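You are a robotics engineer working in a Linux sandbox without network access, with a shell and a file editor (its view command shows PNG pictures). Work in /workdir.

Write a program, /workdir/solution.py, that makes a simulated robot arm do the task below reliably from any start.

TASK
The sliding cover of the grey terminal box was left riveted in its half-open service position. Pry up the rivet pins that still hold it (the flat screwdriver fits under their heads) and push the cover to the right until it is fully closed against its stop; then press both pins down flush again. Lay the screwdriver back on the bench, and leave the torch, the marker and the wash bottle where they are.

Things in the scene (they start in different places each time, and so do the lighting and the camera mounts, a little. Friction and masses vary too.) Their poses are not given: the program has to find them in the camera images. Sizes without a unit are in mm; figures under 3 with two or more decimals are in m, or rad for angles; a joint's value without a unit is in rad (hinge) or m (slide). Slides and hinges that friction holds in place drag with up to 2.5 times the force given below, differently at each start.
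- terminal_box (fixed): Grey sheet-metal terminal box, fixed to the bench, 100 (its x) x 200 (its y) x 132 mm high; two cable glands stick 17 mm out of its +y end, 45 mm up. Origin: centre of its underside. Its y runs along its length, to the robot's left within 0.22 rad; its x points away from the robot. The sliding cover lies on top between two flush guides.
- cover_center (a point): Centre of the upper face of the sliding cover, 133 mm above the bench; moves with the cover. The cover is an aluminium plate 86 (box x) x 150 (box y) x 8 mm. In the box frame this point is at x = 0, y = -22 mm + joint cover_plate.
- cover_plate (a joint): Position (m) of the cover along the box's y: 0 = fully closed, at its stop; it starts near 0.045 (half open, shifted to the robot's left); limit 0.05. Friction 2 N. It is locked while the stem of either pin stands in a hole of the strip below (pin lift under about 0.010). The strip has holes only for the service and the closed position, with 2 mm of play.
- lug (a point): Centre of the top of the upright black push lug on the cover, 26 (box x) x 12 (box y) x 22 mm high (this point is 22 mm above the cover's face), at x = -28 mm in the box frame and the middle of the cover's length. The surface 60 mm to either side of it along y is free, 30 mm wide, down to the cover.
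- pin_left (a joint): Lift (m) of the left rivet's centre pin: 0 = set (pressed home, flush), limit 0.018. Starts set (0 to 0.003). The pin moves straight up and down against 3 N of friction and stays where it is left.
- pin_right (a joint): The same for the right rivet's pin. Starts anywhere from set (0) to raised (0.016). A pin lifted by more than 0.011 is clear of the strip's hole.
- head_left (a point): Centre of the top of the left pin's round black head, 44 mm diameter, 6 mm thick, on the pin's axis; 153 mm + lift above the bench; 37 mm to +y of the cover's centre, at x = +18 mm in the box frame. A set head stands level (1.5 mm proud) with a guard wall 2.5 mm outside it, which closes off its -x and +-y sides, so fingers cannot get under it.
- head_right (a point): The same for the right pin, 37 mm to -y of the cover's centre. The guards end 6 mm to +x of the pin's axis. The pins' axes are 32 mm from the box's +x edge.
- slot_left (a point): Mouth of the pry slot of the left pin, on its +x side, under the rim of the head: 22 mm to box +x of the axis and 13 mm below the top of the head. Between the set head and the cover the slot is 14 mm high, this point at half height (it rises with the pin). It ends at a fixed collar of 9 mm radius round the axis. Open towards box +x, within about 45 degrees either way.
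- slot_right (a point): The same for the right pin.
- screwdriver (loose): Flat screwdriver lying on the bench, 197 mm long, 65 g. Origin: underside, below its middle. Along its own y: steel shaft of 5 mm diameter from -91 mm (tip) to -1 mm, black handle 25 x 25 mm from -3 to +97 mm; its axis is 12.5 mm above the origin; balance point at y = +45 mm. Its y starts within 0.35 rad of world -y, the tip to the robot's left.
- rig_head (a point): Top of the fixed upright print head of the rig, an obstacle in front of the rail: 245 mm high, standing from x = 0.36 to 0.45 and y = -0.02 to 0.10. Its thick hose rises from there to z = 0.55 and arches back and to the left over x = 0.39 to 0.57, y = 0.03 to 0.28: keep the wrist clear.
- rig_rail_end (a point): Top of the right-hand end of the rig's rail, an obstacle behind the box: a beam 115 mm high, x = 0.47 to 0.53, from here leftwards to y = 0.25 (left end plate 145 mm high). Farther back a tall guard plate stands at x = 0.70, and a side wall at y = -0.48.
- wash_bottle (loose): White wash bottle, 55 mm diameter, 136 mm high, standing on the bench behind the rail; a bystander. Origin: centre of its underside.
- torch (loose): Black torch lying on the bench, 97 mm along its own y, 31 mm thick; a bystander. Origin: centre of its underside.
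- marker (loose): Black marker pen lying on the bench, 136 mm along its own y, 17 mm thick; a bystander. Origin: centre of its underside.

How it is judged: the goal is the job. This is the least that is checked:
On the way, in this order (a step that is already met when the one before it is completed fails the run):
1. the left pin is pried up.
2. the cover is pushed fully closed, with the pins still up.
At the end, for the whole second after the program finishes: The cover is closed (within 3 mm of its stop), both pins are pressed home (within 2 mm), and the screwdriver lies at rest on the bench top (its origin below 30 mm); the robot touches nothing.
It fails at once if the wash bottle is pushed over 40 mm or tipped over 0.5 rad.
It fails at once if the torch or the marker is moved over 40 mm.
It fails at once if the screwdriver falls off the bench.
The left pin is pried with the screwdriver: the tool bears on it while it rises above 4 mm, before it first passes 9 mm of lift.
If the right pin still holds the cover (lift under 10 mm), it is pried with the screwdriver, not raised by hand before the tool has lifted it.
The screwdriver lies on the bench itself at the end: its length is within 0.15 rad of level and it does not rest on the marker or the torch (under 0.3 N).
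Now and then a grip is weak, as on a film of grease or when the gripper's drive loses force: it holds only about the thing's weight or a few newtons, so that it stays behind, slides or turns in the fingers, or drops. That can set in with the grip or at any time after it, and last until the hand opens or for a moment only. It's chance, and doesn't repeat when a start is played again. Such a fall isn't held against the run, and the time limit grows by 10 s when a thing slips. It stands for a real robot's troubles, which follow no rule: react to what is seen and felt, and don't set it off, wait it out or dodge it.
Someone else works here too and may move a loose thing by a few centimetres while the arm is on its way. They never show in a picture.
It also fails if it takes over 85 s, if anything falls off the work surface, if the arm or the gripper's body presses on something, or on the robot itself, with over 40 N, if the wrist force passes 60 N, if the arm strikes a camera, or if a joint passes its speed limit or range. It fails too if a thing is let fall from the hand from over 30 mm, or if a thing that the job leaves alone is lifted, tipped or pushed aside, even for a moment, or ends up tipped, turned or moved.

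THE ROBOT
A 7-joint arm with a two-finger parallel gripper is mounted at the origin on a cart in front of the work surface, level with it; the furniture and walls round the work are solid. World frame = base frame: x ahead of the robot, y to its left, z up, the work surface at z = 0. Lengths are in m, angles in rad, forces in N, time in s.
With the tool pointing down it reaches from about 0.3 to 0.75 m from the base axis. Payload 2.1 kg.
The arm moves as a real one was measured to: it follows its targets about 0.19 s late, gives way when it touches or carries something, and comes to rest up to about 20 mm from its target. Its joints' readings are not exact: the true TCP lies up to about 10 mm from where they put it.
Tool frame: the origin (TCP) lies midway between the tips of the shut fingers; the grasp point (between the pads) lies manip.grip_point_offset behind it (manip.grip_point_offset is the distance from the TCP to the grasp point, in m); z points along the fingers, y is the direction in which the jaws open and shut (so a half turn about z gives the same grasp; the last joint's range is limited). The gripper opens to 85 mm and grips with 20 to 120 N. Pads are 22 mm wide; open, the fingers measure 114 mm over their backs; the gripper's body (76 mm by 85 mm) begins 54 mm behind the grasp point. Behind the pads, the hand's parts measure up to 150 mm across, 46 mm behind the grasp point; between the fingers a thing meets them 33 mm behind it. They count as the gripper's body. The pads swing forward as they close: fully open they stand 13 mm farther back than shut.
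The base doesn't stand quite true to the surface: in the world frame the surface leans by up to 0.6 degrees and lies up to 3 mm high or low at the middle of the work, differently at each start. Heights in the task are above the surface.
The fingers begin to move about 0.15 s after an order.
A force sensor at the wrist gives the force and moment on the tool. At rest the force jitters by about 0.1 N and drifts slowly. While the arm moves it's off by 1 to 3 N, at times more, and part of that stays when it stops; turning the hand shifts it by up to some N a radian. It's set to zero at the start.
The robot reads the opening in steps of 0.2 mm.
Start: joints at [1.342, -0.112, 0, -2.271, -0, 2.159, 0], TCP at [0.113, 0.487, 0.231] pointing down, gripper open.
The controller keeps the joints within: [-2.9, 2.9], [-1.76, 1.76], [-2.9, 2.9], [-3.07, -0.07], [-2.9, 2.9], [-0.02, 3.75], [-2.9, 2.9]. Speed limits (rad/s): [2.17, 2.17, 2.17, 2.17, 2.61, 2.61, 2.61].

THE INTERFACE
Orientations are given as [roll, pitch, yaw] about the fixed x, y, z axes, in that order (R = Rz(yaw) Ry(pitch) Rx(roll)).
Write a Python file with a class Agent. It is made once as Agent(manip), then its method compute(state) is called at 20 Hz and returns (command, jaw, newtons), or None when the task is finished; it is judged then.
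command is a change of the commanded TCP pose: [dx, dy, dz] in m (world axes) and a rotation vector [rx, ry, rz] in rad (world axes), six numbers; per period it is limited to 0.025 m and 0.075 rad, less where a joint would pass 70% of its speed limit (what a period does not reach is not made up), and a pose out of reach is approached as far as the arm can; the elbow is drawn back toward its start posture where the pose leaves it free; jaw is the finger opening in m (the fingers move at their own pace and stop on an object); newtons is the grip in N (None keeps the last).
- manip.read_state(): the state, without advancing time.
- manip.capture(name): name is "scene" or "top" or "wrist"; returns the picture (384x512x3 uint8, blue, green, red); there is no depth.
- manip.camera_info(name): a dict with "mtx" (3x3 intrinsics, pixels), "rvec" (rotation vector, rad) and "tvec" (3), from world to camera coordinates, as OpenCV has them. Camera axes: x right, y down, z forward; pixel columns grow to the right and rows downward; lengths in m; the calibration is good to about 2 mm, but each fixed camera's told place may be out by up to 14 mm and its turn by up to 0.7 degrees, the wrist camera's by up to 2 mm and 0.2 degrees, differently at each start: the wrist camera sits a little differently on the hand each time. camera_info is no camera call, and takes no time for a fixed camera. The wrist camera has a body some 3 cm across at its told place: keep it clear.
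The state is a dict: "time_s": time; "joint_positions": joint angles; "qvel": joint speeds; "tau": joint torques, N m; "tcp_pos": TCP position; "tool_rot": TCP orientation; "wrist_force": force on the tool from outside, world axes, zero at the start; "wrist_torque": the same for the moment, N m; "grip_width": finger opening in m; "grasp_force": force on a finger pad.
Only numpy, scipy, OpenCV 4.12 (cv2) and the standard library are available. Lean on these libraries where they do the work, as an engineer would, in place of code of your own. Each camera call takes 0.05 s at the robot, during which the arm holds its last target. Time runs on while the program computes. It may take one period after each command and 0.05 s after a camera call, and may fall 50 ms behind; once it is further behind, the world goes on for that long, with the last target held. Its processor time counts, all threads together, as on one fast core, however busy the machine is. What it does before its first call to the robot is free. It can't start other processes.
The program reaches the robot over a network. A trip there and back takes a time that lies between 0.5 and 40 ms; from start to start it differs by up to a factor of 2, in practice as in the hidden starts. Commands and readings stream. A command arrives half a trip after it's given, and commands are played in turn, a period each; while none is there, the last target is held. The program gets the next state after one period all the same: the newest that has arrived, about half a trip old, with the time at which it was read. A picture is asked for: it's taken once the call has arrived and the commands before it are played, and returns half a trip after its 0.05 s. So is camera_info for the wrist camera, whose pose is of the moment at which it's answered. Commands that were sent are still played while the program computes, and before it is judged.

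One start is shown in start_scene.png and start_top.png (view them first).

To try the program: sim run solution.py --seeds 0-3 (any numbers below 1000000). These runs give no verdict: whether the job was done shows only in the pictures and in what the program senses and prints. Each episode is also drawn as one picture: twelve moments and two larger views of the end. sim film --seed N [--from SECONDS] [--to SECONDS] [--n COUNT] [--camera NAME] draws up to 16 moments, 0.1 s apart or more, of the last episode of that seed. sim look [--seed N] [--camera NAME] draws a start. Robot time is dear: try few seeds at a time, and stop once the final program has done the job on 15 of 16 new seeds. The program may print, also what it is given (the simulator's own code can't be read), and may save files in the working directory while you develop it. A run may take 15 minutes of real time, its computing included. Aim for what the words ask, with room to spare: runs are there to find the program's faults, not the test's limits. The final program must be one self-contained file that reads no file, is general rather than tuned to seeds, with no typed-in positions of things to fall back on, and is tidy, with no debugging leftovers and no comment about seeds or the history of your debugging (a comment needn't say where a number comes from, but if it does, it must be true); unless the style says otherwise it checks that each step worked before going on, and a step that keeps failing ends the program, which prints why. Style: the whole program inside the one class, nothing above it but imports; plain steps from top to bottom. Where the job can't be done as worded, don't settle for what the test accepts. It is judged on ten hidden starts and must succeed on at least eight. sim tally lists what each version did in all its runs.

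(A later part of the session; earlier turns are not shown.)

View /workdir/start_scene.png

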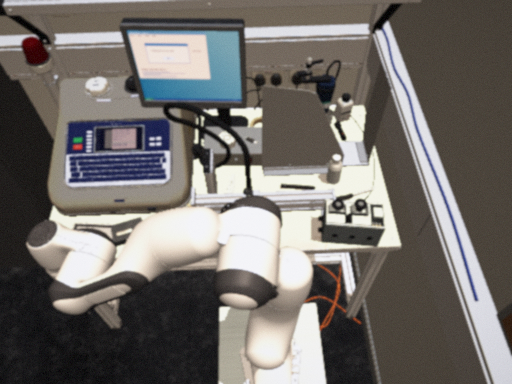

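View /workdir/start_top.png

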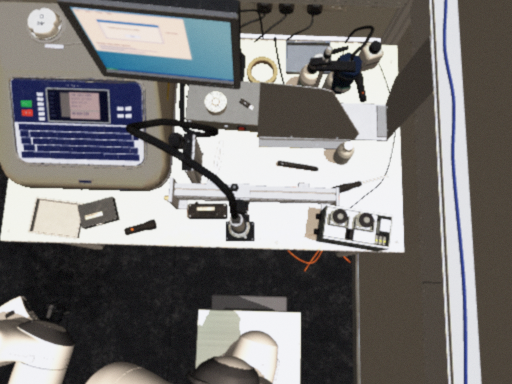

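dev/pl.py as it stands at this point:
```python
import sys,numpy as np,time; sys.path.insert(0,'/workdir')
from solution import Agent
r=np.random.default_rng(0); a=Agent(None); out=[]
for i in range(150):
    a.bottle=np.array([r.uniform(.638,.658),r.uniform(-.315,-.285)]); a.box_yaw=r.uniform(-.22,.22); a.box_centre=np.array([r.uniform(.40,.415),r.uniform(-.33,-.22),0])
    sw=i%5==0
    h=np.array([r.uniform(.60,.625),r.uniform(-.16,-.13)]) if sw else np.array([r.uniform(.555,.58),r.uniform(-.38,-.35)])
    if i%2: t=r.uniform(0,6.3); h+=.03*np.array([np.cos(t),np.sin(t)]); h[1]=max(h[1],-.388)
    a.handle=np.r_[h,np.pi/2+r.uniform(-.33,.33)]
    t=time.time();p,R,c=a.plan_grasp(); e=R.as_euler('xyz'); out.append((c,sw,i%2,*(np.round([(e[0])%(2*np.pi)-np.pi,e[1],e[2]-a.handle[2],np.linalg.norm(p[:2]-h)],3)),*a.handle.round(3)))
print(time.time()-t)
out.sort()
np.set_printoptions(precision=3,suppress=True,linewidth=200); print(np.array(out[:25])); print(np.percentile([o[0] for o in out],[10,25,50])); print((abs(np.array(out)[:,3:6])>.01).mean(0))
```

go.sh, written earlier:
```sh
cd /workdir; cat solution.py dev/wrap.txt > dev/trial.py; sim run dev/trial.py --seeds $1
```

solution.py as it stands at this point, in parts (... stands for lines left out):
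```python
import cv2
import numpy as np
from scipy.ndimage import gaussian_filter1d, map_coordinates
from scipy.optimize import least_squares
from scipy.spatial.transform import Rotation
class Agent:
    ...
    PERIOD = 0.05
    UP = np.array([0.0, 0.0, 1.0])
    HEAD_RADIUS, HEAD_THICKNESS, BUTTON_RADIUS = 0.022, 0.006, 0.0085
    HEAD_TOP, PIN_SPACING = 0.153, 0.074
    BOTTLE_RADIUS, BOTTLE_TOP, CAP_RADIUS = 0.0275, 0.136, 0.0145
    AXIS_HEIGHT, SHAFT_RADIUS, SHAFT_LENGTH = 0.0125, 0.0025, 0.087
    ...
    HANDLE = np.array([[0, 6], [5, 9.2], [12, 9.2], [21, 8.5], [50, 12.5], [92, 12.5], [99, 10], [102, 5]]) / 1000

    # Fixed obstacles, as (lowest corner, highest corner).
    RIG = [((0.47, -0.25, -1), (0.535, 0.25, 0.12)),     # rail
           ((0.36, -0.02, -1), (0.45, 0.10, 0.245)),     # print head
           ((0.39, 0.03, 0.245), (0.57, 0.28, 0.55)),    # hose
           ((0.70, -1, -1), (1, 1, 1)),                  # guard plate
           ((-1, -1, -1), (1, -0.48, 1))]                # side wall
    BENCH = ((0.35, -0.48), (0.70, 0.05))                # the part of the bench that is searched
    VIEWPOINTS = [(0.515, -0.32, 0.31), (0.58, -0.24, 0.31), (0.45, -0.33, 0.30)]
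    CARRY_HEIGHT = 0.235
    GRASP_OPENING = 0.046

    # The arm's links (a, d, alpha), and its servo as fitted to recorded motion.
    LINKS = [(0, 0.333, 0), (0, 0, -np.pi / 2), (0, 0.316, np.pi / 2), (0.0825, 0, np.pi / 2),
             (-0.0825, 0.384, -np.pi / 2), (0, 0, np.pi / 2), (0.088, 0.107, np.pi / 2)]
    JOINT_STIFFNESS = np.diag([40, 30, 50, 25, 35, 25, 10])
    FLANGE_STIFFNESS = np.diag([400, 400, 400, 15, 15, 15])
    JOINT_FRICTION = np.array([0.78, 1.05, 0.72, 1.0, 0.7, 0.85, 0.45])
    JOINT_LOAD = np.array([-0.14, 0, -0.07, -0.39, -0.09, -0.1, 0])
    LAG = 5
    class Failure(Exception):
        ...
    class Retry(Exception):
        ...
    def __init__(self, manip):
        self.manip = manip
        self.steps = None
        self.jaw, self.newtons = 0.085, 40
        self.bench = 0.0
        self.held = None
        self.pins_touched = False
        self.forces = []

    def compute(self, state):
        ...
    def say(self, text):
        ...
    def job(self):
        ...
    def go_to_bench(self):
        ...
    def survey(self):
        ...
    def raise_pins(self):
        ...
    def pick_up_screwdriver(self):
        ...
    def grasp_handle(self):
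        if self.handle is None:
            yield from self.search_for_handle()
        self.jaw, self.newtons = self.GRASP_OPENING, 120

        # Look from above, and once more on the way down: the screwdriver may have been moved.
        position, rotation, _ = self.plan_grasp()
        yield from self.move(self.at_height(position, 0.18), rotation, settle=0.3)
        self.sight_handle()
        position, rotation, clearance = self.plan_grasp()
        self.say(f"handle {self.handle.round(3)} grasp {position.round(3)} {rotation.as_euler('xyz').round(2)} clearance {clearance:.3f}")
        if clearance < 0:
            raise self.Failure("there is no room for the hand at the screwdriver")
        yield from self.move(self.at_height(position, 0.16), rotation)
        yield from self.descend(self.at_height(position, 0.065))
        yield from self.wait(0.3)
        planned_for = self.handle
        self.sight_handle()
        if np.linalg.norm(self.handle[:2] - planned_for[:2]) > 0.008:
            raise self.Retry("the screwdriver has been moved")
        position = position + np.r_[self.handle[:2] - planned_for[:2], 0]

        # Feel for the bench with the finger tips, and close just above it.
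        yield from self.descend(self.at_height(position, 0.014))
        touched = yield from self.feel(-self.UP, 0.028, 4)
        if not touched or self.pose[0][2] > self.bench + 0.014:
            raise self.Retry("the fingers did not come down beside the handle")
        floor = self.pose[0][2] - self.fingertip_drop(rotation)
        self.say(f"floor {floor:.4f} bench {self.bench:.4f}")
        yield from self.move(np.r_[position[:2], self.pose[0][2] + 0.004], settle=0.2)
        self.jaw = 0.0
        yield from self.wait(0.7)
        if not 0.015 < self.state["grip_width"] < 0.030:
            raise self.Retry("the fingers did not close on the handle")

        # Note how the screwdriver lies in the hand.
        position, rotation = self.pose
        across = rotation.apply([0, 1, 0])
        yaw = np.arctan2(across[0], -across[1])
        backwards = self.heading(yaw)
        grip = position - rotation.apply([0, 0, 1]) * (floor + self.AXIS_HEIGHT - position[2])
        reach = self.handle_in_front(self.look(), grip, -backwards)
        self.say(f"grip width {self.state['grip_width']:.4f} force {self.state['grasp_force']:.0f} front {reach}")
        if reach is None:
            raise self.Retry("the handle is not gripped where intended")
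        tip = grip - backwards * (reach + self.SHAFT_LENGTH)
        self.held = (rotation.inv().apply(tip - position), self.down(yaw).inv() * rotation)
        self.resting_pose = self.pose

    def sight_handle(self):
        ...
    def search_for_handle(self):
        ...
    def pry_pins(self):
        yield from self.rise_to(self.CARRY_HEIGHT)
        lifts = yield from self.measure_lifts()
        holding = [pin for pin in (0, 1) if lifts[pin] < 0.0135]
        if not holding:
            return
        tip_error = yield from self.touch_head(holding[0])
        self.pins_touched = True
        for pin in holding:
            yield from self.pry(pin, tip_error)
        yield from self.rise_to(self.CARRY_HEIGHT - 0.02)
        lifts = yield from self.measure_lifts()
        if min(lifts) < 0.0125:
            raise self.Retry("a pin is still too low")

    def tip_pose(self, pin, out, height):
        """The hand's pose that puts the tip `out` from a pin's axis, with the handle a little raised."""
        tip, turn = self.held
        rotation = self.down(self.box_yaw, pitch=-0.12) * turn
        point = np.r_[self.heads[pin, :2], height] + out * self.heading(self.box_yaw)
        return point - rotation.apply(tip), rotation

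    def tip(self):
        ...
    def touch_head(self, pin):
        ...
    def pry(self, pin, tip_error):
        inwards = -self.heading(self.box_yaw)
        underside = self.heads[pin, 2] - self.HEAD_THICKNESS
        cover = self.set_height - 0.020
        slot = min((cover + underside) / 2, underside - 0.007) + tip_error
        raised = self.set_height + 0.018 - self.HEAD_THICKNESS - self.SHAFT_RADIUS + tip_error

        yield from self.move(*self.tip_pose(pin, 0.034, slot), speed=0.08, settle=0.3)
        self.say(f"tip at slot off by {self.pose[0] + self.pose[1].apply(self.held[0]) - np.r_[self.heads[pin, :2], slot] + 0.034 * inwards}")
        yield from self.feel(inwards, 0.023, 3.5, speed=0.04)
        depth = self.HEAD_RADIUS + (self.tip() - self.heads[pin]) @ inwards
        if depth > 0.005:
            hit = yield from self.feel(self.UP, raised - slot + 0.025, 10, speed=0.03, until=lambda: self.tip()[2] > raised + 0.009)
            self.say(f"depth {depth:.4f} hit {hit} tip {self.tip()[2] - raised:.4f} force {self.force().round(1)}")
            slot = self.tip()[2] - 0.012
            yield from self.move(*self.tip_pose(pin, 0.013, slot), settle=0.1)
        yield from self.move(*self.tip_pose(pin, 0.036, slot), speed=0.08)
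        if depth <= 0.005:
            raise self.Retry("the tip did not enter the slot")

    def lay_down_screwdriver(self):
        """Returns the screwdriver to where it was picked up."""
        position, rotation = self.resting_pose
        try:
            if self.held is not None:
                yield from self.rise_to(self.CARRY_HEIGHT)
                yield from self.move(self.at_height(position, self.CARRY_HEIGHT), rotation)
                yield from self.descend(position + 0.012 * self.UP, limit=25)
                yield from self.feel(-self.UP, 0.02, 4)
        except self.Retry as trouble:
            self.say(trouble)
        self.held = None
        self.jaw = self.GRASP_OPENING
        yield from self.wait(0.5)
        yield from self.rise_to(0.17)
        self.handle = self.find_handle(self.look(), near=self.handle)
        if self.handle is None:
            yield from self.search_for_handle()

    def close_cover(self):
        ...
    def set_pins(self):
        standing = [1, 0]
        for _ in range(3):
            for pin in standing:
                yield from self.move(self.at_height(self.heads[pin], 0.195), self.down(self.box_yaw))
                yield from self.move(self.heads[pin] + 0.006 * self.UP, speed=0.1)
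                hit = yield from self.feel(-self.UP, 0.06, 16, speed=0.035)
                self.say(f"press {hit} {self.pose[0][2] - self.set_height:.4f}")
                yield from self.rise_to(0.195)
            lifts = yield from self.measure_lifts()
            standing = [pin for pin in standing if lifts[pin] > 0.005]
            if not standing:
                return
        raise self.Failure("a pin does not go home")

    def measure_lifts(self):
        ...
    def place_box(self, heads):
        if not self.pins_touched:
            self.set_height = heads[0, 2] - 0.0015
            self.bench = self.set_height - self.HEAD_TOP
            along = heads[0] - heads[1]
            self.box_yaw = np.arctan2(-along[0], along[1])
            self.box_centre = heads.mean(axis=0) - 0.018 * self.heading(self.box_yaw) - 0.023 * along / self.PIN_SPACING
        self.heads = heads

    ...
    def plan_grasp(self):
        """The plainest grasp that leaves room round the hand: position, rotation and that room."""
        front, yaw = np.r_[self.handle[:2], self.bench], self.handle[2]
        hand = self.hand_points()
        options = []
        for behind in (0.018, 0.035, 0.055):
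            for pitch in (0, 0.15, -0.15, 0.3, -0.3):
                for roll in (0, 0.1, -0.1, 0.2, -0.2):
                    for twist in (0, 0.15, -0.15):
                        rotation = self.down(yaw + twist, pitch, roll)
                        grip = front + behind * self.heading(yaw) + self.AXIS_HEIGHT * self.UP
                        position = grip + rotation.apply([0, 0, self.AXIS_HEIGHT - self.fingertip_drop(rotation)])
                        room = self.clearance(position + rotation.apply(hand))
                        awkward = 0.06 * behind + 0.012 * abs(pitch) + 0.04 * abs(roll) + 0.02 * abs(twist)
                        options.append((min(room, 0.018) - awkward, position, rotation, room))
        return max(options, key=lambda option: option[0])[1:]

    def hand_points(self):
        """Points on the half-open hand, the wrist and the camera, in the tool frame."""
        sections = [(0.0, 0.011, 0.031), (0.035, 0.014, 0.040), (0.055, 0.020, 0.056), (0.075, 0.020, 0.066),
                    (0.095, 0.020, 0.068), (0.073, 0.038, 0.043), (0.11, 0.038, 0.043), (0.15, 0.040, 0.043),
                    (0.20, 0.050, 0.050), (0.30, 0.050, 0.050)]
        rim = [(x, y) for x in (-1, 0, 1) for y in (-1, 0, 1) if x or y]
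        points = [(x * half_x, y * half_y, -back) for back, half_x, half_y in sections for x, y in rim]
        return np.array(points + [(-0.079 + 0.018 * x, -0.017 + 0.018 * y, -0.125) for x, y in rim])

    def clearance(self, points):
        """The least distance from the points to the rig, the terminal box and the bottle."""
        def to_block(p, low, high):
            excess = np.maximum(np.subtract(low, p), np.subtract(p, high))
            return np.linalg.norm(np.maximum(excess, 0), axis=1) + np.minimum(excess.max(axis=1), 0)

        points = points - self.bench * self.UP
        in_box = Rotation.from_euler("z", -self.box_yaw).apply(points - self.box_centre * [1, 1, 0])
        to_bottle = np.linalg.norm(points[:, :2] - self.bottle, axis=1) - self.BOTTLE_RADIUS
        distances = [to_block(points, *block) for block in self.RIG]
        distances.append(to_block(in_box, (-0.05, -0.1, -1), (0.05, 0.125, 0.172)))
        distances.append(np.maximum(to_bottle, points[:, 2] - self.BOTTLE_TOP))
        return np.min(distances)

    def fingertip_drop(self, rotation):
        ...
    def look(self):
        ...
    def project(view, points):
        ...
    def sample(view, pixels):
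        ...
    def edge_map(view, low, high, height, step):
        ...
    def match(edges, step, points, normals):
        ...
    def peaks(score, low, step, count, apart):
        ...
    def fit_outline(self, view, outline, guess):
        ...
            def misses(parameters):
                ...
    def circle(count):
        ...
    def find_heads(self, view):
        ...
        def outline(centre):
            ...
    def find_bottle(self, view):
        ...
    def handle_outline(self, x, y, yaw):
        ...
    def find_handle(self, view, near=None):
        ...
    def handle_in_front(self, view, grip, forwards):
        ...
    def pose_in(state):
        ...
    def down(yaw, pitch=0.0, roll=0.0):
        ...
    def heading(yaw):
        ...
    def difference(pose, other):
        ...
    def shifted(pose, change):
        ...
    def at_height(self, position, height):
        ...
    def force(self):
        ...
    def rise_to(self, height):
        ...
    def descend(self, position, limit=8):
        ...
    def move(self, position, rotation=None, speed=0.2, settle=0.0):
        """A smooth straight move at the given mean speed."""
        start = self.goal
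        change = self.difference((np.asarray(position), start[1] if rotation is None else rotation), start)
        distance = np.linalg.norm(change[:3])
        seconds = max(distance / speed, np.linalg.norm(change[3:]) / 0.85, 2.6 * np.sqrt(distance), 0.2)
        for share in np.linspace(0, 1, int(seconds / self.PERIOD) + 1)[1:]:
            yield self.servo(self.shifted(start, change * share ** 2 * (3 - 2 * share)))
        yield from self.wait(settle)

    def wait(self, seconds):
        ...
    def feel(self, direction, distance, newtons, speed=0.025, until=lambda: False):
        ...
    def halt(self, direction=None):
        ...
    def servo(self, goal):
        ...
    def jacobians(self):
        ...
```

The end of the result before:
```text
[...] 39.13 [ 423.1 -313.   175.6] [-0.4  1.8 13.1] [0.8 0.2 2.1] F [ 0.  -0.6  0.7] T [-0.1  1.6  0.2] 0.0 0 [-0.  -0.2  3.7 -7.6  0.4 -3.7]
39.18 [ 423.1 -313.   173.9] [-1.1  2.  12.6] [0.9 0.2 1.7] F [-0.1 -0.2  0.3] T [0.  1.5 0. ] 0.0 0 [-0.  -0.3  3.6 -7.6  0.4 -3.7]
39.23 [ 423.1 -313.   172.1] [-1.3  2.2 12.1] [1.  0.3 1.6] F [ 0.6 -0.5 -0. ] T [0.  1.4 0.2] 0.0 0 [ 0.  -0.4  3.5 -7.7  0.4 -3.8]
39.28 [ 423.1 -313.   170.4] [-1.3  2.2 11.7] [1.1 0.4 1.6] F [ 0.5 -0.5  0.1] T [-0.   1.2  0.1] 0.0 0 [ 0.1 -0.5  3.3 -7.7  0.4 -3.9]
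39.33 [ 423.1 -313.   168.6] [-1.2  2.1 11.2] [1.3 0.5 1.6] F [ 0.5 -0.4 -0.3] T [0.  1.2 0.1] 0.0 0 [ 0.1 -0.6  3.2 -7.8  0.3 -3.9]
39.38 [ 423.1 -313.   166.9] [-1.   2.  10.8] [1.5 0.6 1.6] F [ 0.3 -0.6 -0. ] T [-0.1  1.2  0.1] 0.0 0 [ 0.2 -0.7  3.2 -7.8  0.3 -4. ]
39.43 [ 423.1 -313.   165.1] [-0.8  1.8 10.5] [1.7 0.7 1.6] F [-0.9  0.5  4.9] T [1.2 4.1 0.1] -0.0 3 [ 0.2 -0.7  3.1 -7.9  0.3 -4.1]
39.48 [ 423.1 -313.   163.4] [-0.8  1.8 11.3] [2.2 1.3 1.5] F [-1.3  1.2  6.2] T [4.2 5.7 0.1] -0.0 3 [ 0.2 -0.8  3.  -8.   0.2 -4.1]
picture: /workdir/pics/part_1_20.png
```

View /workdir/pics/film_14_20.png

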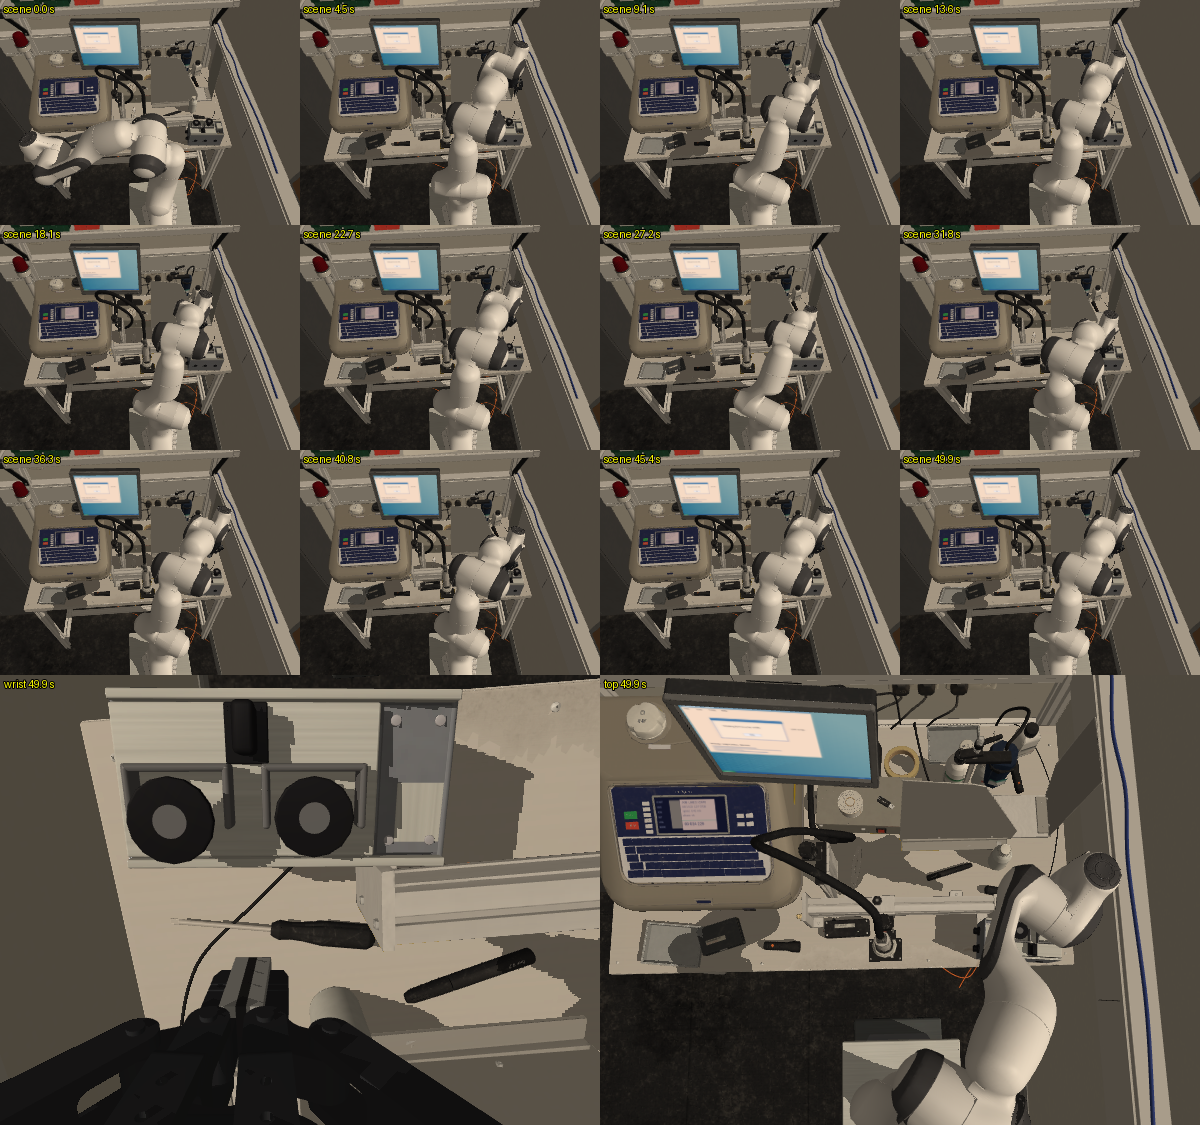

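```bash
cd /workdir; cat > dev/w.py <<'E'
import pickle,glob,numpy as np,cv2
log,pics=pickle.load(open(sorted(glob.glob('data/e1_*'))[0],'rb'))
rows=[]
for z in (.2,.25,.3,.35,.4):
    r=[]
    for n,im,c,st in pics[:2]:
        P=c['mtx']@np.c_[cv2.Rodrigues(c['rvec'])[0],c['tvec']];s=.002
        A=np.array([[0,-s,.9],[-s,0,-.3],[0,0,z],[0,0,1]])
        o=cv2.warpPerspective(im,P@A,(160,450),flags=cv2.WARP_INVERSE_MAP|cv2.INTER_CUBIC); o[::5,50]=o[::5,75]=o[::5,100]=(0,0,255); cv2.putText(o,f'{n} {z}',(2,15),0,.5,(0,255,0)); r.append(o)
    rows.append(np.vstack(r))
cv2.imwrite('z2.png',cv2.resize(np.hstack(rows),None,fx=1.5,fy=1.5))
E
python3 dev/w.py; sim film --seed 20 --from 37.6 --to 37.9 --n 2 --camera top
```

View /workdir/z2.png

View /workdir/pics/part_1_20.png

```text
picture: /workdir/pics/part_2_20.png
```

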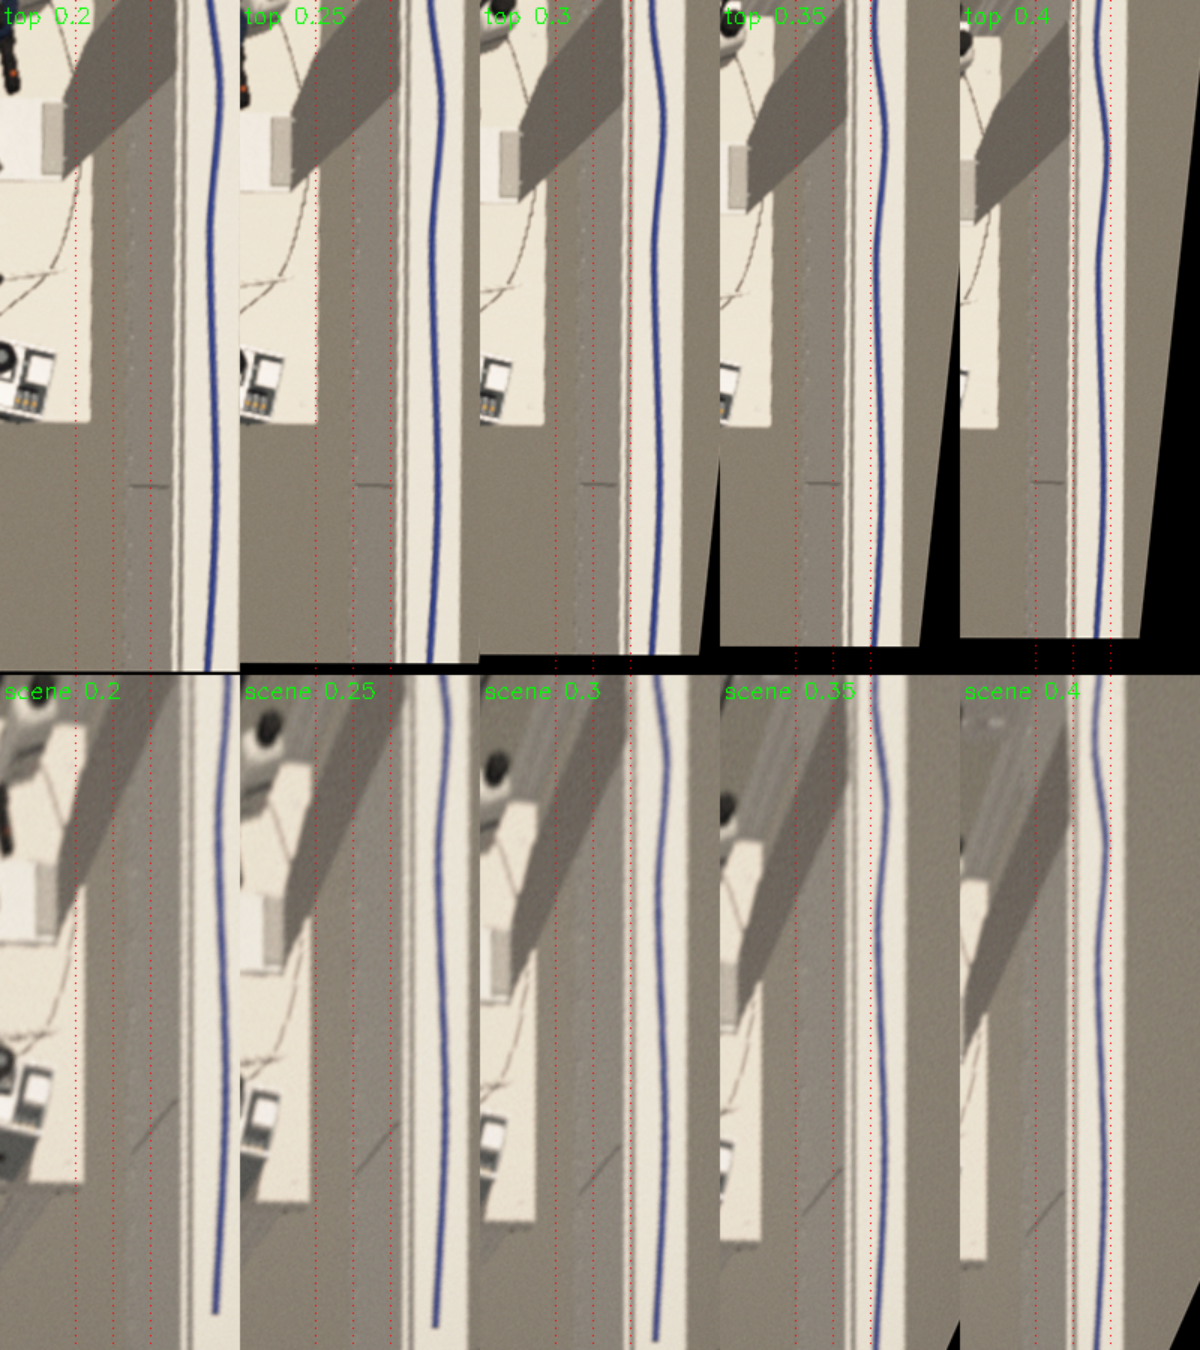

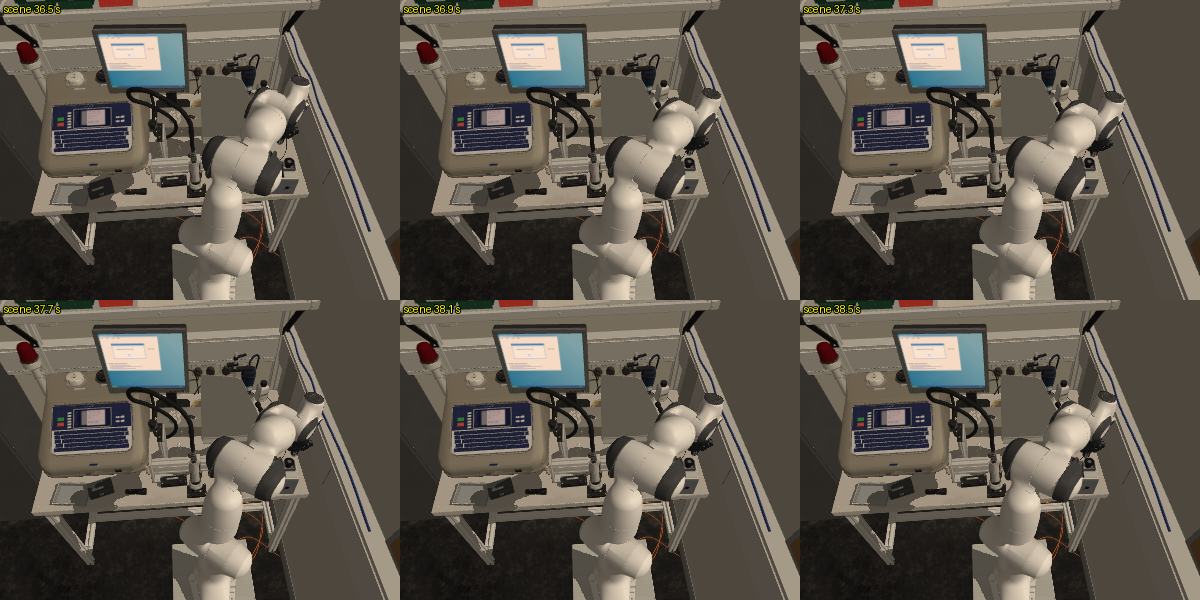

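```bash
cd /workdir; cat > dev/forces.py <<'E'
import pickle,numpy as np,sys
for k in sys.argv[1:]:
    log,pics,said=pickle.load(open(f'data/r_{k}.pkl','rb'))
    t=np.array([l[0]['time_s'] for l in log]);F=np.array([l[0]['wrist_force'] for l in log]);P=np.array([l[0]['tcp_pos'] for l in log])
    m=np.linalg.norm(F,axis=1)>3.8; out=[];i=0
    while i<len(t):
        if m[i]:
            j=i
            while j<len(t) and m[j:j+4].any(): j+=1
            a=i+np.linalg.norm(F[i:j],axis=1).argmax(); out.append(f"{t[i]:.1f}-{t[j-1]:.1f} z{P[a,2]*1000:.0f} F{F[a].round().astype(int).tolist()}"); i=j
        i+=1
    print(k,' | '.join(out))
E
python3 dev/forces.py 42133 31013 5437 48915 1295 20815
python3 - <<'E'
s=open('solution.py').read()
def rep(a,b):
    global s
    assert a in s,a
    s=s.replace(a,b)
rep("""           ((-1, -1, -1), (1, -0.48, 1))]                # side wall
""","""           ((-1, -1, -1), (1, -0.48, 1)),                # side wall
           ((-1, -1, 0.32), (1, -0.455, 1))]             # the beam along its top
""")
rep("""(0.20, 0.050, 0.050), (0.30, 0.050, 0.050)]""","""(0.20, 0.044, 0.044), (0.28, 0.044, 0.044), (0.36, 0.040, 0.040)]""")
rep("""        return np.array(points + [(-0.079 + 0.018 * x, -0.017 + 0.018 * y, -0.125) for x, y in rim])""",
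"""        camera = [(-0.079 + 0.017 * x, -0.017 + 0.017 * y, -back) for back in (0.127, 0.157) for x, y in rim]
        wrist_bulge = [(x, y, -back) for back in (0.173, 0.21) for x, y in ((0.081, 0.045), (0.045, 0.081))]
        return np.array(points + camera + wrist_bulge)""")
rep("        hand = self.hand_points()\n","")
rep("rotation.apply(hand)","rotation.apply(self.hand)")
rep("        self.held = None\n        self.pins_touched","        self.hand = self.hand_points()\n        self.held = None\n        self.pins_touched")
rep("""            yield self.servo(self.shifted(start, change * share ** 2 * (3 - 2 * share)))
        yield from self.wait(settle)
""","""            yield self.servo(self.off_the_wall(self.shifted(start, change * share ** 2 * (3 - 2 * share))))
        yield from self.wait(settle)

    def off_the_wall(self, pose):
        \"\"\"The pose, moved left as far as the wrist and the camera need to pass the side wall's top beam.\"\"\"
        points = pose[0] + pose[1].apply(self.hand)
        limits = np.interp(points[:, 2], (0.25, 0.31), (-0.48, -0.447))
        return pose[0] + [0, max(0.0, (limits - points[:, 1]).max()), 0], pose[1]
""")
rep("rotation = self.down(self.box_yaw, pitch=-0.12) * turn","rotation = self.down(self.pry_yaw, pitch=-0.12) * turn")
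rep("+ out * self.heading(self.box_yaw)","+ out * self.heading(self.pry_yaw)")
rep("inwards = -self.heading(self.box_yaw)","inwards = -self.heading(self.pry_yaw)")
rep("            self.box_centre =","            self.pry_yaw = max(self.box_yaw, 0.0)    # never angled towards the side wall\n            self.box_centre =")
rep("if lifts[pin] < 0.0135]","if lifts[pin] < 0.015]")
rep("min(lifts) < 0.0125","min(lifts) < 0.0135")
rep("""        standing = [1, 0]
""","""        standing = [1, 0]
        away_from_wall = Rotation.from_euler("x", -0.12) * self.down(0.4)
""")
rep("0.195), self.down(self.box_yaw))","0.195), away_from_wall)")
open('solution.py','w').write(s)
E
python3 dev/pl.py
```

```text
42133 10.3-10.6 z6 F[-4, 2, 8] | 21.0-22.3 z178 F[2, -1, -11] | 25.5-26.6 z178 F[2, -1, -11] | 33.3-33.4 z10 F[-2, 2, 9] | 39.3-41.1 z148 F[0, 17, 8] | 44.6-45.9 z156 F[-7, 4, 25] | 47.7-48.9 z156 F[-5, 4, 21]
31013 10.2-10.5 z3 F[-2, 2, 7] | 19.6-20.8 z177 F[4, -2, -14] | 26.5-26.7 z7 F[-3, 2, 10] | 31.5-33.2 z146 F[-9, 16, 9] | 36.8-37.9 z156 F[-8, 4, 24] | 39.7-40.9 z156 F[-8, 4, 22]
5437 10.1-10.3 z-2 F[-5, 3, 5] | 10.8-10.8 z-1 F[3, -2, 2] | 19.4-20.8 z171 F[2, -2, -13] | 24.0-25.0 z170 F[1, -2, -11] | 31.1-31.2 z1 F[-7, 2, 28] | 36.2-38.1 z144 F[0, 18, 8] | 41.6-42.8 z152 F[-6, 4, 21] | 44.7-45.7 z152 F[-6, 5, 25]
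48915 10.2-10.4 z-2 F[-5, 2, 8] | 19.3-20.5 z164 F[2, -2, -13] | 23.6-24.6 z165 F[2, -2, -13] | 30.8-30.8 z1 F[-7, 3, 22] | 36.1-37.7 z142 F[-4, 17, 9] | 41.6-42.5 z151 F[-7, 4, 20] | 44.4-45.5 z151 F[-6, 6, 21]
1295 10.2-10.7 z-3 F[-4, 1, 12] | 20.1-21.2 z163 F[1, -2, -12] | 27.9-28.1 z-1 F[-3, 0, 8] | 34.6-35.2 z141 F[0, 18, 5] | 38.9-40.0 z150 F[-7, 4, 23] | 41.9-43.0 z150 F[-7, 5, 22]
20815 10.2-10.4 z4 F[-2, 3, 11] | 19.6-20.8 z169 F[2, -2, -13] | 27.1-27.2 z6 F[-5, 4, 12] | 33.2-34.1 z148 F[-2, 17, 8] | 37.0-38.2 z206 F[-4, 6, 26] | 39.4-40.7 z157 F[-5, 6, 21] | 43.0-44.4 z206 F[-3, 5, 28] | 46.0-47.5 z206 F[-4, 6, 30]
0.1392991542816162
[[-0.014  1.     1.     0.2   -0.3    0.     0.02   0.574 -0.152  1.786]
 [-0.011  1.     1.     0.2   -0.15   0.     0.019  0.579 -0.126  1.762]
 [-0.01   1.     1.     0.2    0.     0.     0.018  0.58  -0.153  1.656]
 [-0.009  0.     1.     0.    -0.15  -0.15   0.02   0.592 -0.338  1.756]
 [-0.003  1.     1.     0.1    0.    -0.     0.055  0.581 -0.126  1.324]
 [-0.003  1.     0.     0.     0.     0.     0.018  0.602 -0.153  1.62 ]
 [-0.002  0.     1.     0.     0.3    0.15   0.051  0.58  -0.345  1.817]
 [-0.002  0.     1.     0.     0.15   0.15   0.053  0.57  -0.338  1.735]
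 [-0.001  0.     1.    -0.2   -0.3   -0.15   0.02   0.58  -0.334  1.609]
 [ 0.     0.     1.     0.     0.    -0.     0.055  0.572 -0.331  1.863]
 [ 0.001  0.     1.     0.    -0.15  -0.15   0.02   0.585 -0.364  1.432]
 [ 0.001  1.     1.     0.1   -0.15   0.     0.02   0.599 -0.163  1.793]
 [ 0.001  0.     0.    -0.1   -0.15   0.     0.02   0.579 -0.365  1.521]
 [ 0.001  0.     1.     0.     0.     0.     0.035  0.56  -0.32   1.789]
 [ 0.001  1.     1.     0.     0.     0.     0.055  0.59  -0.168  1.252]
 [ 0.002  1.     0.     0.1    0.     0.     0.018  0.6   -0.138  1.687]
 [ 0.002  1.     0.     0.    -0.15   0.     0.02   0.61  -0.156  1.316]
 [ 0.002  1.     0.     0.     0.     0.     0.055  0.6   -0.141  1.439]
 [ 0.003  0.     0.    -0.1    0.     0.     0.018  0.566 -0.351  1.884]
 [ 0.003  1.     0.     0.     0.     0.     0.018  0.61  -0.142  1.699]
 [ 0.003  1.     0.     0.1   -0.15   0.     0.02   0.602 -0.138  1.809]
 [ 0.004  0.     1.    -0.2   -0.15  -0.15   0.019  0.592 -0.346  1.717]
 [ 0.004  0.     0.     0.    -0.15  -0.15   0.02   0.56  -0.357  1.557]
 [ 0.005  1.     0.     0.     0.     0.     0.018  0.607 -0.142  1.476]
 [ 0.005  1.     1.     0.     0.     0.     0.055  0.604 -0.138  1.461]]
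[0.002 0.007 0.014]
[0.413 0.407 0.3  ]
```

```bash
cd /workdir; python3 - <<'E'
s=open('solution.py').read()
def rep(a,b):
    global s
    assert a in s,a
    s=s.replace(a,b)
rep("""(0.055, 0.020, 0.056), (0.075, 0.020, 0.066),
                    (0.095, 0.020, 0.068), (0.073, 0.038, 0.043)""","""(0.055, 0.019, 0.055), (0.075, 0.014, 0.063),
                    (0.095, 0.014, 0.068), (0.073, 0.038, 0.043)""")
rep("rim = [(x, y) for x in (-1, 0, 1) for y in (-1, 0, 1) if x or y]","rim = [(x, y) for x in (-1, 0, 1) for y in (-1, -0.5, 0, 0.5, 1) if max(abs(x), abs(y)) == 1]")
rep("""                        awkward =""","""                        if twist:    # closing will swing the screwdriver into line with the fingers
                            ends = grip + np.outer([0.1 - behind, -0.09 - behind], self.heading(yaw + twist))
                            room = min(room, self.clearance(ends))
                        awkward =""")
rep("if clearance < 0:","if clearance < -0.012:")
rep("- self.BOTTLE_RADIUS\n","- self.BOTTLE_RADIUS - 0.003\n")
rep("GRASP_OPENING = 0.046","GRASP_OPENING = 0.044")
rep("""limit=25)
""","""limit=25)
                yield from self.wait(0.25)
""")
open('solution.py','w').write(s)
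E
python3 dev/pl.py | tail -3;  bash dev/go.sh 20,4,5,6,7,16 | grep -v -e cand -e "tip at" -e drawn
```

```text
 [ 0.004  0.     1.    -0.2    0.    -0.     0.018  0.567 -0.334  1.774]]
[0.002 0.007 0.013]
[0.48  0.413 0.16 ]
seed 20: ran (44.97 s, 0.29 s of it while the program computed)
  peaks (forces smoothed over 0.04 s; joint_speed as a share of its limit): {'wrist_N': 23.02, 'joint_speed': 0.49}; upsets: ['screwdriver was moved 26 mm at 5.9 s']
  printed:
      4.9 s  heads [[0.4274, -0.2698, 0.156], [0.4208, -0.3435, 0.1742]] bottle [ 0.645 -0.297] handle [ 0.562 -0.377  1.357]
      6.9 s  handle [ 0.54  -0.356  1.356] grasp [ 0.544 -0.339 -0.001] [3.14 0.   1.36] clearance 0.021
     10.1 s  floor 0.0070 bench 0.0015
     11.2 s  grip width 0.0227 force 119 front 0.020500000000000015
     14.7 s  pin lifts [ 1.5 17.3] mm [[0.4275, -0.2682, 0.1574], [0.4214, -0.342, 0.1732]]
     17.0 s  tip error -0.0022 True
     20.5 s  depth 0.0090 hit True tip 0.0043 force [  1.3  -2.  -12.7]
     23.0 s  pin lifts [19.5 18.4] mm [[0.4271, -0.2677, 0.1753], [0.4212, -0.3415, 0.1743]]
     34.2 s  push True 0.0543 [-2.2 15.   8.1]
     36.3 s  pin lifts [20.9 19.9] mm [[0.4231, -0.3129, 0.1767], [0.4173, -0.3867, 0.1758]]
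     36.3 s  cover moved 45.3 mm
     38.9 s  press True 0.0026
     41.9 s  press True 0.0021
     43.5 s  pin lifts [1.6 2.8] mm [[0.4235, -0.3133, 0.1575], [0.4175, -0.3871, 0.1586]]
     43.5 s  done: cover closed, pins set, screwdriver on the bench
    log 20815
seed 4: ran (49.73 s, 0.34 s of it while the program computed)
  peaks (forces smoothed over 0.04 s; joint_speed as a share of its limit): {'wrist_N': 23.62, 'joint_speed': 0.58}
  printed:
      4.9 s  heads [[0.4417, -0.2183, 0.1582], [0.4278, -0.291, 0.1622]] bottle [ 0.654 -0.31 ] handle [ 0.567 -0.373  1.339]
      7.0 s  handle [ 0.57  -0.368  1.342] grasp [ 0.576 -0.349  0.009] [ 2.94 -0.15  1.34] clearance 0.019
     10.2 s  floor 0.0048 bench 0.0037
     11.3 s  grip width 0.0233 force 113 front 0.020500000000000015
     14.8 s  pin lifts [1.5 2.1] mm [[0.4427, -0.2157, 0.1587], [0.4289, -0.2884, 0.1593]]
     17.2 s  tip error -0.0047 True
     20.8 s  depth 0.0088 hit True tip 0.0081 force [  2.3   0.8 -11.1]
     25.3 s  depth 0.0087 hit False tip 0.0097 force [  2.4   1.3 -10.4]
     27.7 s  pin lifts [17.9 18. ] mm [[0.4426, -0.2157, 0.1751], [0.4289, -0.2884, 0.1752]]
     39.1 s  push True 0.0540 [-2.  16.1  6.7]
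     41.2 s  pin lifts [18.7 18.9] mm [[0.4334, -0.2605, 0.1759], [0.4197, -0.3333, 0.1761]]
     41.2 s  cover moved 45.8 mm
     43.8 s  press True 0.0026
     46.7 s  press True 0.0023
     48.3 s  pin lifts [-0.4 -0.1] mm [[0.4335, -0.2608, 0.1569], [0.4198, -0.3336, 0.1571]]
     48.3 s  done: cover closed, pins set, screwdriver on the bench
    log 68110
seed 5: ran (50.39 s, 0.21 s of it while the program computed)
  peaks (forces smoothed over 0.04 s; joint_speed as a share of its limit): {'wrist_N': 24.24, 'joint_speed': 0.58}
  printed:
      4.9 s  heads [[0.4347, -0.1763, 0.1532], [0.4189, -0.2486, 0.1575]] bottle [ 0.64  -0.312] handle [ 0.551 -0.377  1.514]
      7.2 s  handle [ 0.554 -0.375  1.519] grasp [ 0.556 -0.357  0.002] [2.94 0.   1.52] clearance 0.018
     10.3 s  floor -0.0011 bench -0.0013
     11.4 s  grip width 0.0235 force 113 front 0.018500000000000013
     15.1 s  pin lifts [1.5 1.5] mm [[0.4359, -0.1724, 0.1515], [0.4199, -0.2446, 0.1514]]
     17.5 s  tip error -0.0033 True
     21.1 s  depth 0.0090 hit False tip 0.0090 force [ 1.8 -0.1 -8.1]
     25.6 s  depth 0.0060 hit False tip 0.0096 force [ 1.1 -0.4 -8.2]
     28.0 s  pin lifts [18.9 18.7] mm [[0.4354, -0.1722, 0.1688], [0.4194, -0.2444, 0.1687]]
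     39.7 s  push True 0.0541 [-0.5 14.6  5.7]
     41.8 s  pin lifts [20.1 19.2] mm [[0.4254, -0.2166, 0.1701], [0.4095, -0.2888, 0.1692]]
     41.8 s  cover moved 45.5 mm
     44.4 s  press True 0.0024
     47.4 s  press True 0.0030
     49.0 s  pin lifts [0.4 0.2] mm [[0.4257, -0.2166, 0.1504], [0.4097, -0.2888, 0.1502]]
     49.0 s  done: cover closed, pins set, screwdriver on the bench
    log 8696
seed 6: ran (49.97 s, 0.24 s of it while the program computed)
  peaks (forces smoothed over 0.04 s; joint_speed as a share of its limit): {'wrist_N': 23.28, 'joint_speed': 0.55}
  printed:
      4.9 s  heads [[0.4189, -0.2348, 0.1597], [0.4291, -0.3081, 0.1641]] bottle [ 0.642 -0.286] handle [ 0.567 -0.366  1.72 ]
      7.3 s  handle [ 0.566 -0.364  1.721] grasp [ 0.564 -0.344  0.004] [ 3.14 -0.15  1.57] clearance 0.016
     10.8 s  floor 0.0038 bench 0.0052
     11.9 s  grip width 0.0235 force 111 front 0.018500000000000013
     15.3 s  pin lifts [1.5 3.4] mm [[0.4198, -0.2331, 0.1601], [0.43, -0.3064, 0.162]]
     17.6 s  tip error -0.0030 True
     21.2 s  depth 0.0090 hit True tip 0.0062 force [  2.6  -1.7 -10.8]
     25.5 s  depth 0.0093 hit True tip 0.0068 force [  2.4  -1.4 -11.5]
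     28.0 s  pin lifts [17.9 18.2] mm [[0.4193, -0.2331, 0.1765], [0.4296, -0.3064, 0.1768]]
     39.1 s  push True 0.0560 [-6.1 14.1  9.3]
     41.2 s  pin lifts [18.9 19.2] mm [[0.4255, -0.278, 0.1775], [0.4359, -0.3512, 0.1778]]
     41.2 s  cover moved 45.3 mm
     43.9 s  press True -0.0004
     46.9 s  press True -0.0003
     48.5 s  pin lifts [-0.1  0.2] mm [[0.4255, -0.2784, 0.1585], [0.4358, -0.3517, 0.1588]]
     48.5 s  done: cover closed, pins set, screwdriver on the bench
    log 2556
seed 7: ran (90.18 s, 0.72 s of it while the program computed)
  peaks (forces smoothed over 0.04 s; joint_speed as a share of its limit): {'wrist_N': 23.13, 'joint_speed': 0.66}
  printed:
      4.9 s  heads [[0.4341, -0.175, 0.1568], [0.4249, -0.2485, 0.1591]] bottle [ 0.645 -0.298] handle [ 0.567 -0.375  1.788]
      7.4 s  handle [ 0.568 -0.371  1.792] grasp [ 0.566 -0.353  0.006] [2.94 0.   1.79] clearance 0.016
     10.4 s  floor 0.0013 bench 0.0023
     11.5 s  grip width 0.0235 force 113 front 0.018000000000000013
     15.5 s  pin lifts [1.5 0.5] mm [[0.4355, -0.1715, 0.156], [0.4263, -0.2449, 0.155]]
     17.9 s  tip error -0.0050 True
     21.6 s  depth 0.0091 hit False tip 0.0098 force [  1.2   0.1 -10.6]
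     24.5 s  the tip did not enter the slot; taking a new grip
     32.2 s  handle [ 0.568 -0.371  1.776] grasp [ 0.566 -0.353  0.005] [2.94 0.   1.78] clearance 0.016
     35.6 s  floor 0.0013 bench 0.0015
     36.7 s  grip width 0.0248 force 14 front 0.01700000000000001
     40.6 s  pin lifts [18.  1.] mm [[0.4353, -0.1713, 0.1725], [0.4263, -0.2448, 0.1555]]
     43.6 s  tip error -0.0162 False
     43.8 s  the screwdriver has turned in the fingers; taking a new grip
     51.0 s  handle [ 0.566 -0.375  1.626] grasp [ 0.567 -0.357  0.002] [3.04 0.   1.63] clearance 0.015
     54.4 s  floor 0.0017 bench 0.0015
     55.5 s  grip width 0.0227 force 117 front 0.01600000000000001
     59.2 s  pin lifts [17.9  0.9] mm [[0.4352, -0.1715, 0.1724], [0.4263, -0.245, 0.1554]]
     61.6 s  tip error -0.0047 True
     65.2 s  depth 0.0088 hit True tip 0.0052 force [  2.4   0.1 -10.7]
     67.7 s  pin lifts [18.  17.4] mm [[0.4349, -0.1713, 0.1725], [0.4259, -0.2448, 0.1719]]
     79.5 s  push True 0.0530 [-2.7 13.8  6.2]
     81.5 s  pin lifts [18.5 18.1] mm [[0.429, -0.216, 0.173], [0.42, -0.2895, 0.1726]]
     81.5 s  cover moved 45.1 mm
     84.1 s  press True -0.0001
     87.0 s  press True 0.0004
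     88.7 s  pin lifts [-0.9 -0.4] mm [[0.4293, -0.2163, 0.1536], [0.4202, -0.2897, 0.154]]
     88.7 s  done: cover closed, pins set, screwdriver on the bench
    log 748
seed 16: ran (51.95 s, 0.52 s of it while the program computed)
  peaks (forces smoothed over 0.04 s; joint_speed as a share of its limit): {'wrist_N': 24.2, 'joint_speed': 0.45}; upsets: ['screwdriver was moved 20 mm at 6.6 s']
  printed:
      4.9 s  heads [[0.4279, -0.224, 0.1597], [0.43, -0.298, 0.1638]] bottle [ 0.651 -0.294] handle [ 0.607 -0.155  1.758]
      7.7 s  handle [ 0.631 -0.153  1.775] grasp [ 0.62  -0.101  0.004] [3.14 0.15 1.78] clearance 0.013
     11.3 s  floor 0.0058 bench 0.0052
     12.4 s  grip width 0.0227 force 119 front 0.04700000000000004
     16.2 s  pin lifts [1.5 2.7] mm [[0.4292, -0.2218, 0.1604], [0.4315, -0.2958, 0.1616]]
     18.6 s  tip error -0.0044 True
     22.2 s  depth 0.0079 hit True tip 0.0054 force [ -1.    0.3 -11.9]
     26.6 s  depth 0.0076 hit True tip 0.0057 force [ -0.5  -0.1 -11. ]
     29.2 s  pin lifts [18.  18.2] mm [[0.4284, -0.2219, 0.1768], [0.4308, -0.2959, 0.1771]]
     41.1 s  push True 0.0548 [-5.9 14.3  8.4]
     43.2 s  pin lifts [20.2 20.4] mm [[0.4295, -0.2676, 0.179], [0.4318, -0.3416, 0.1793]]
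     43.2 s  cover moved 45.7 mm
     45.8 s  press True 0.0012
     48.9 s  press True 0.0007
     50.5 s  pin lifts [0.1 1.7] mm [[0.4297, -0.2681, 0.1589], [0.4319, -0.3421, 0.1605]]
     50.5 s  done: cover closed, pins set, screwdriver on the bench
    log 42446
6 run
```

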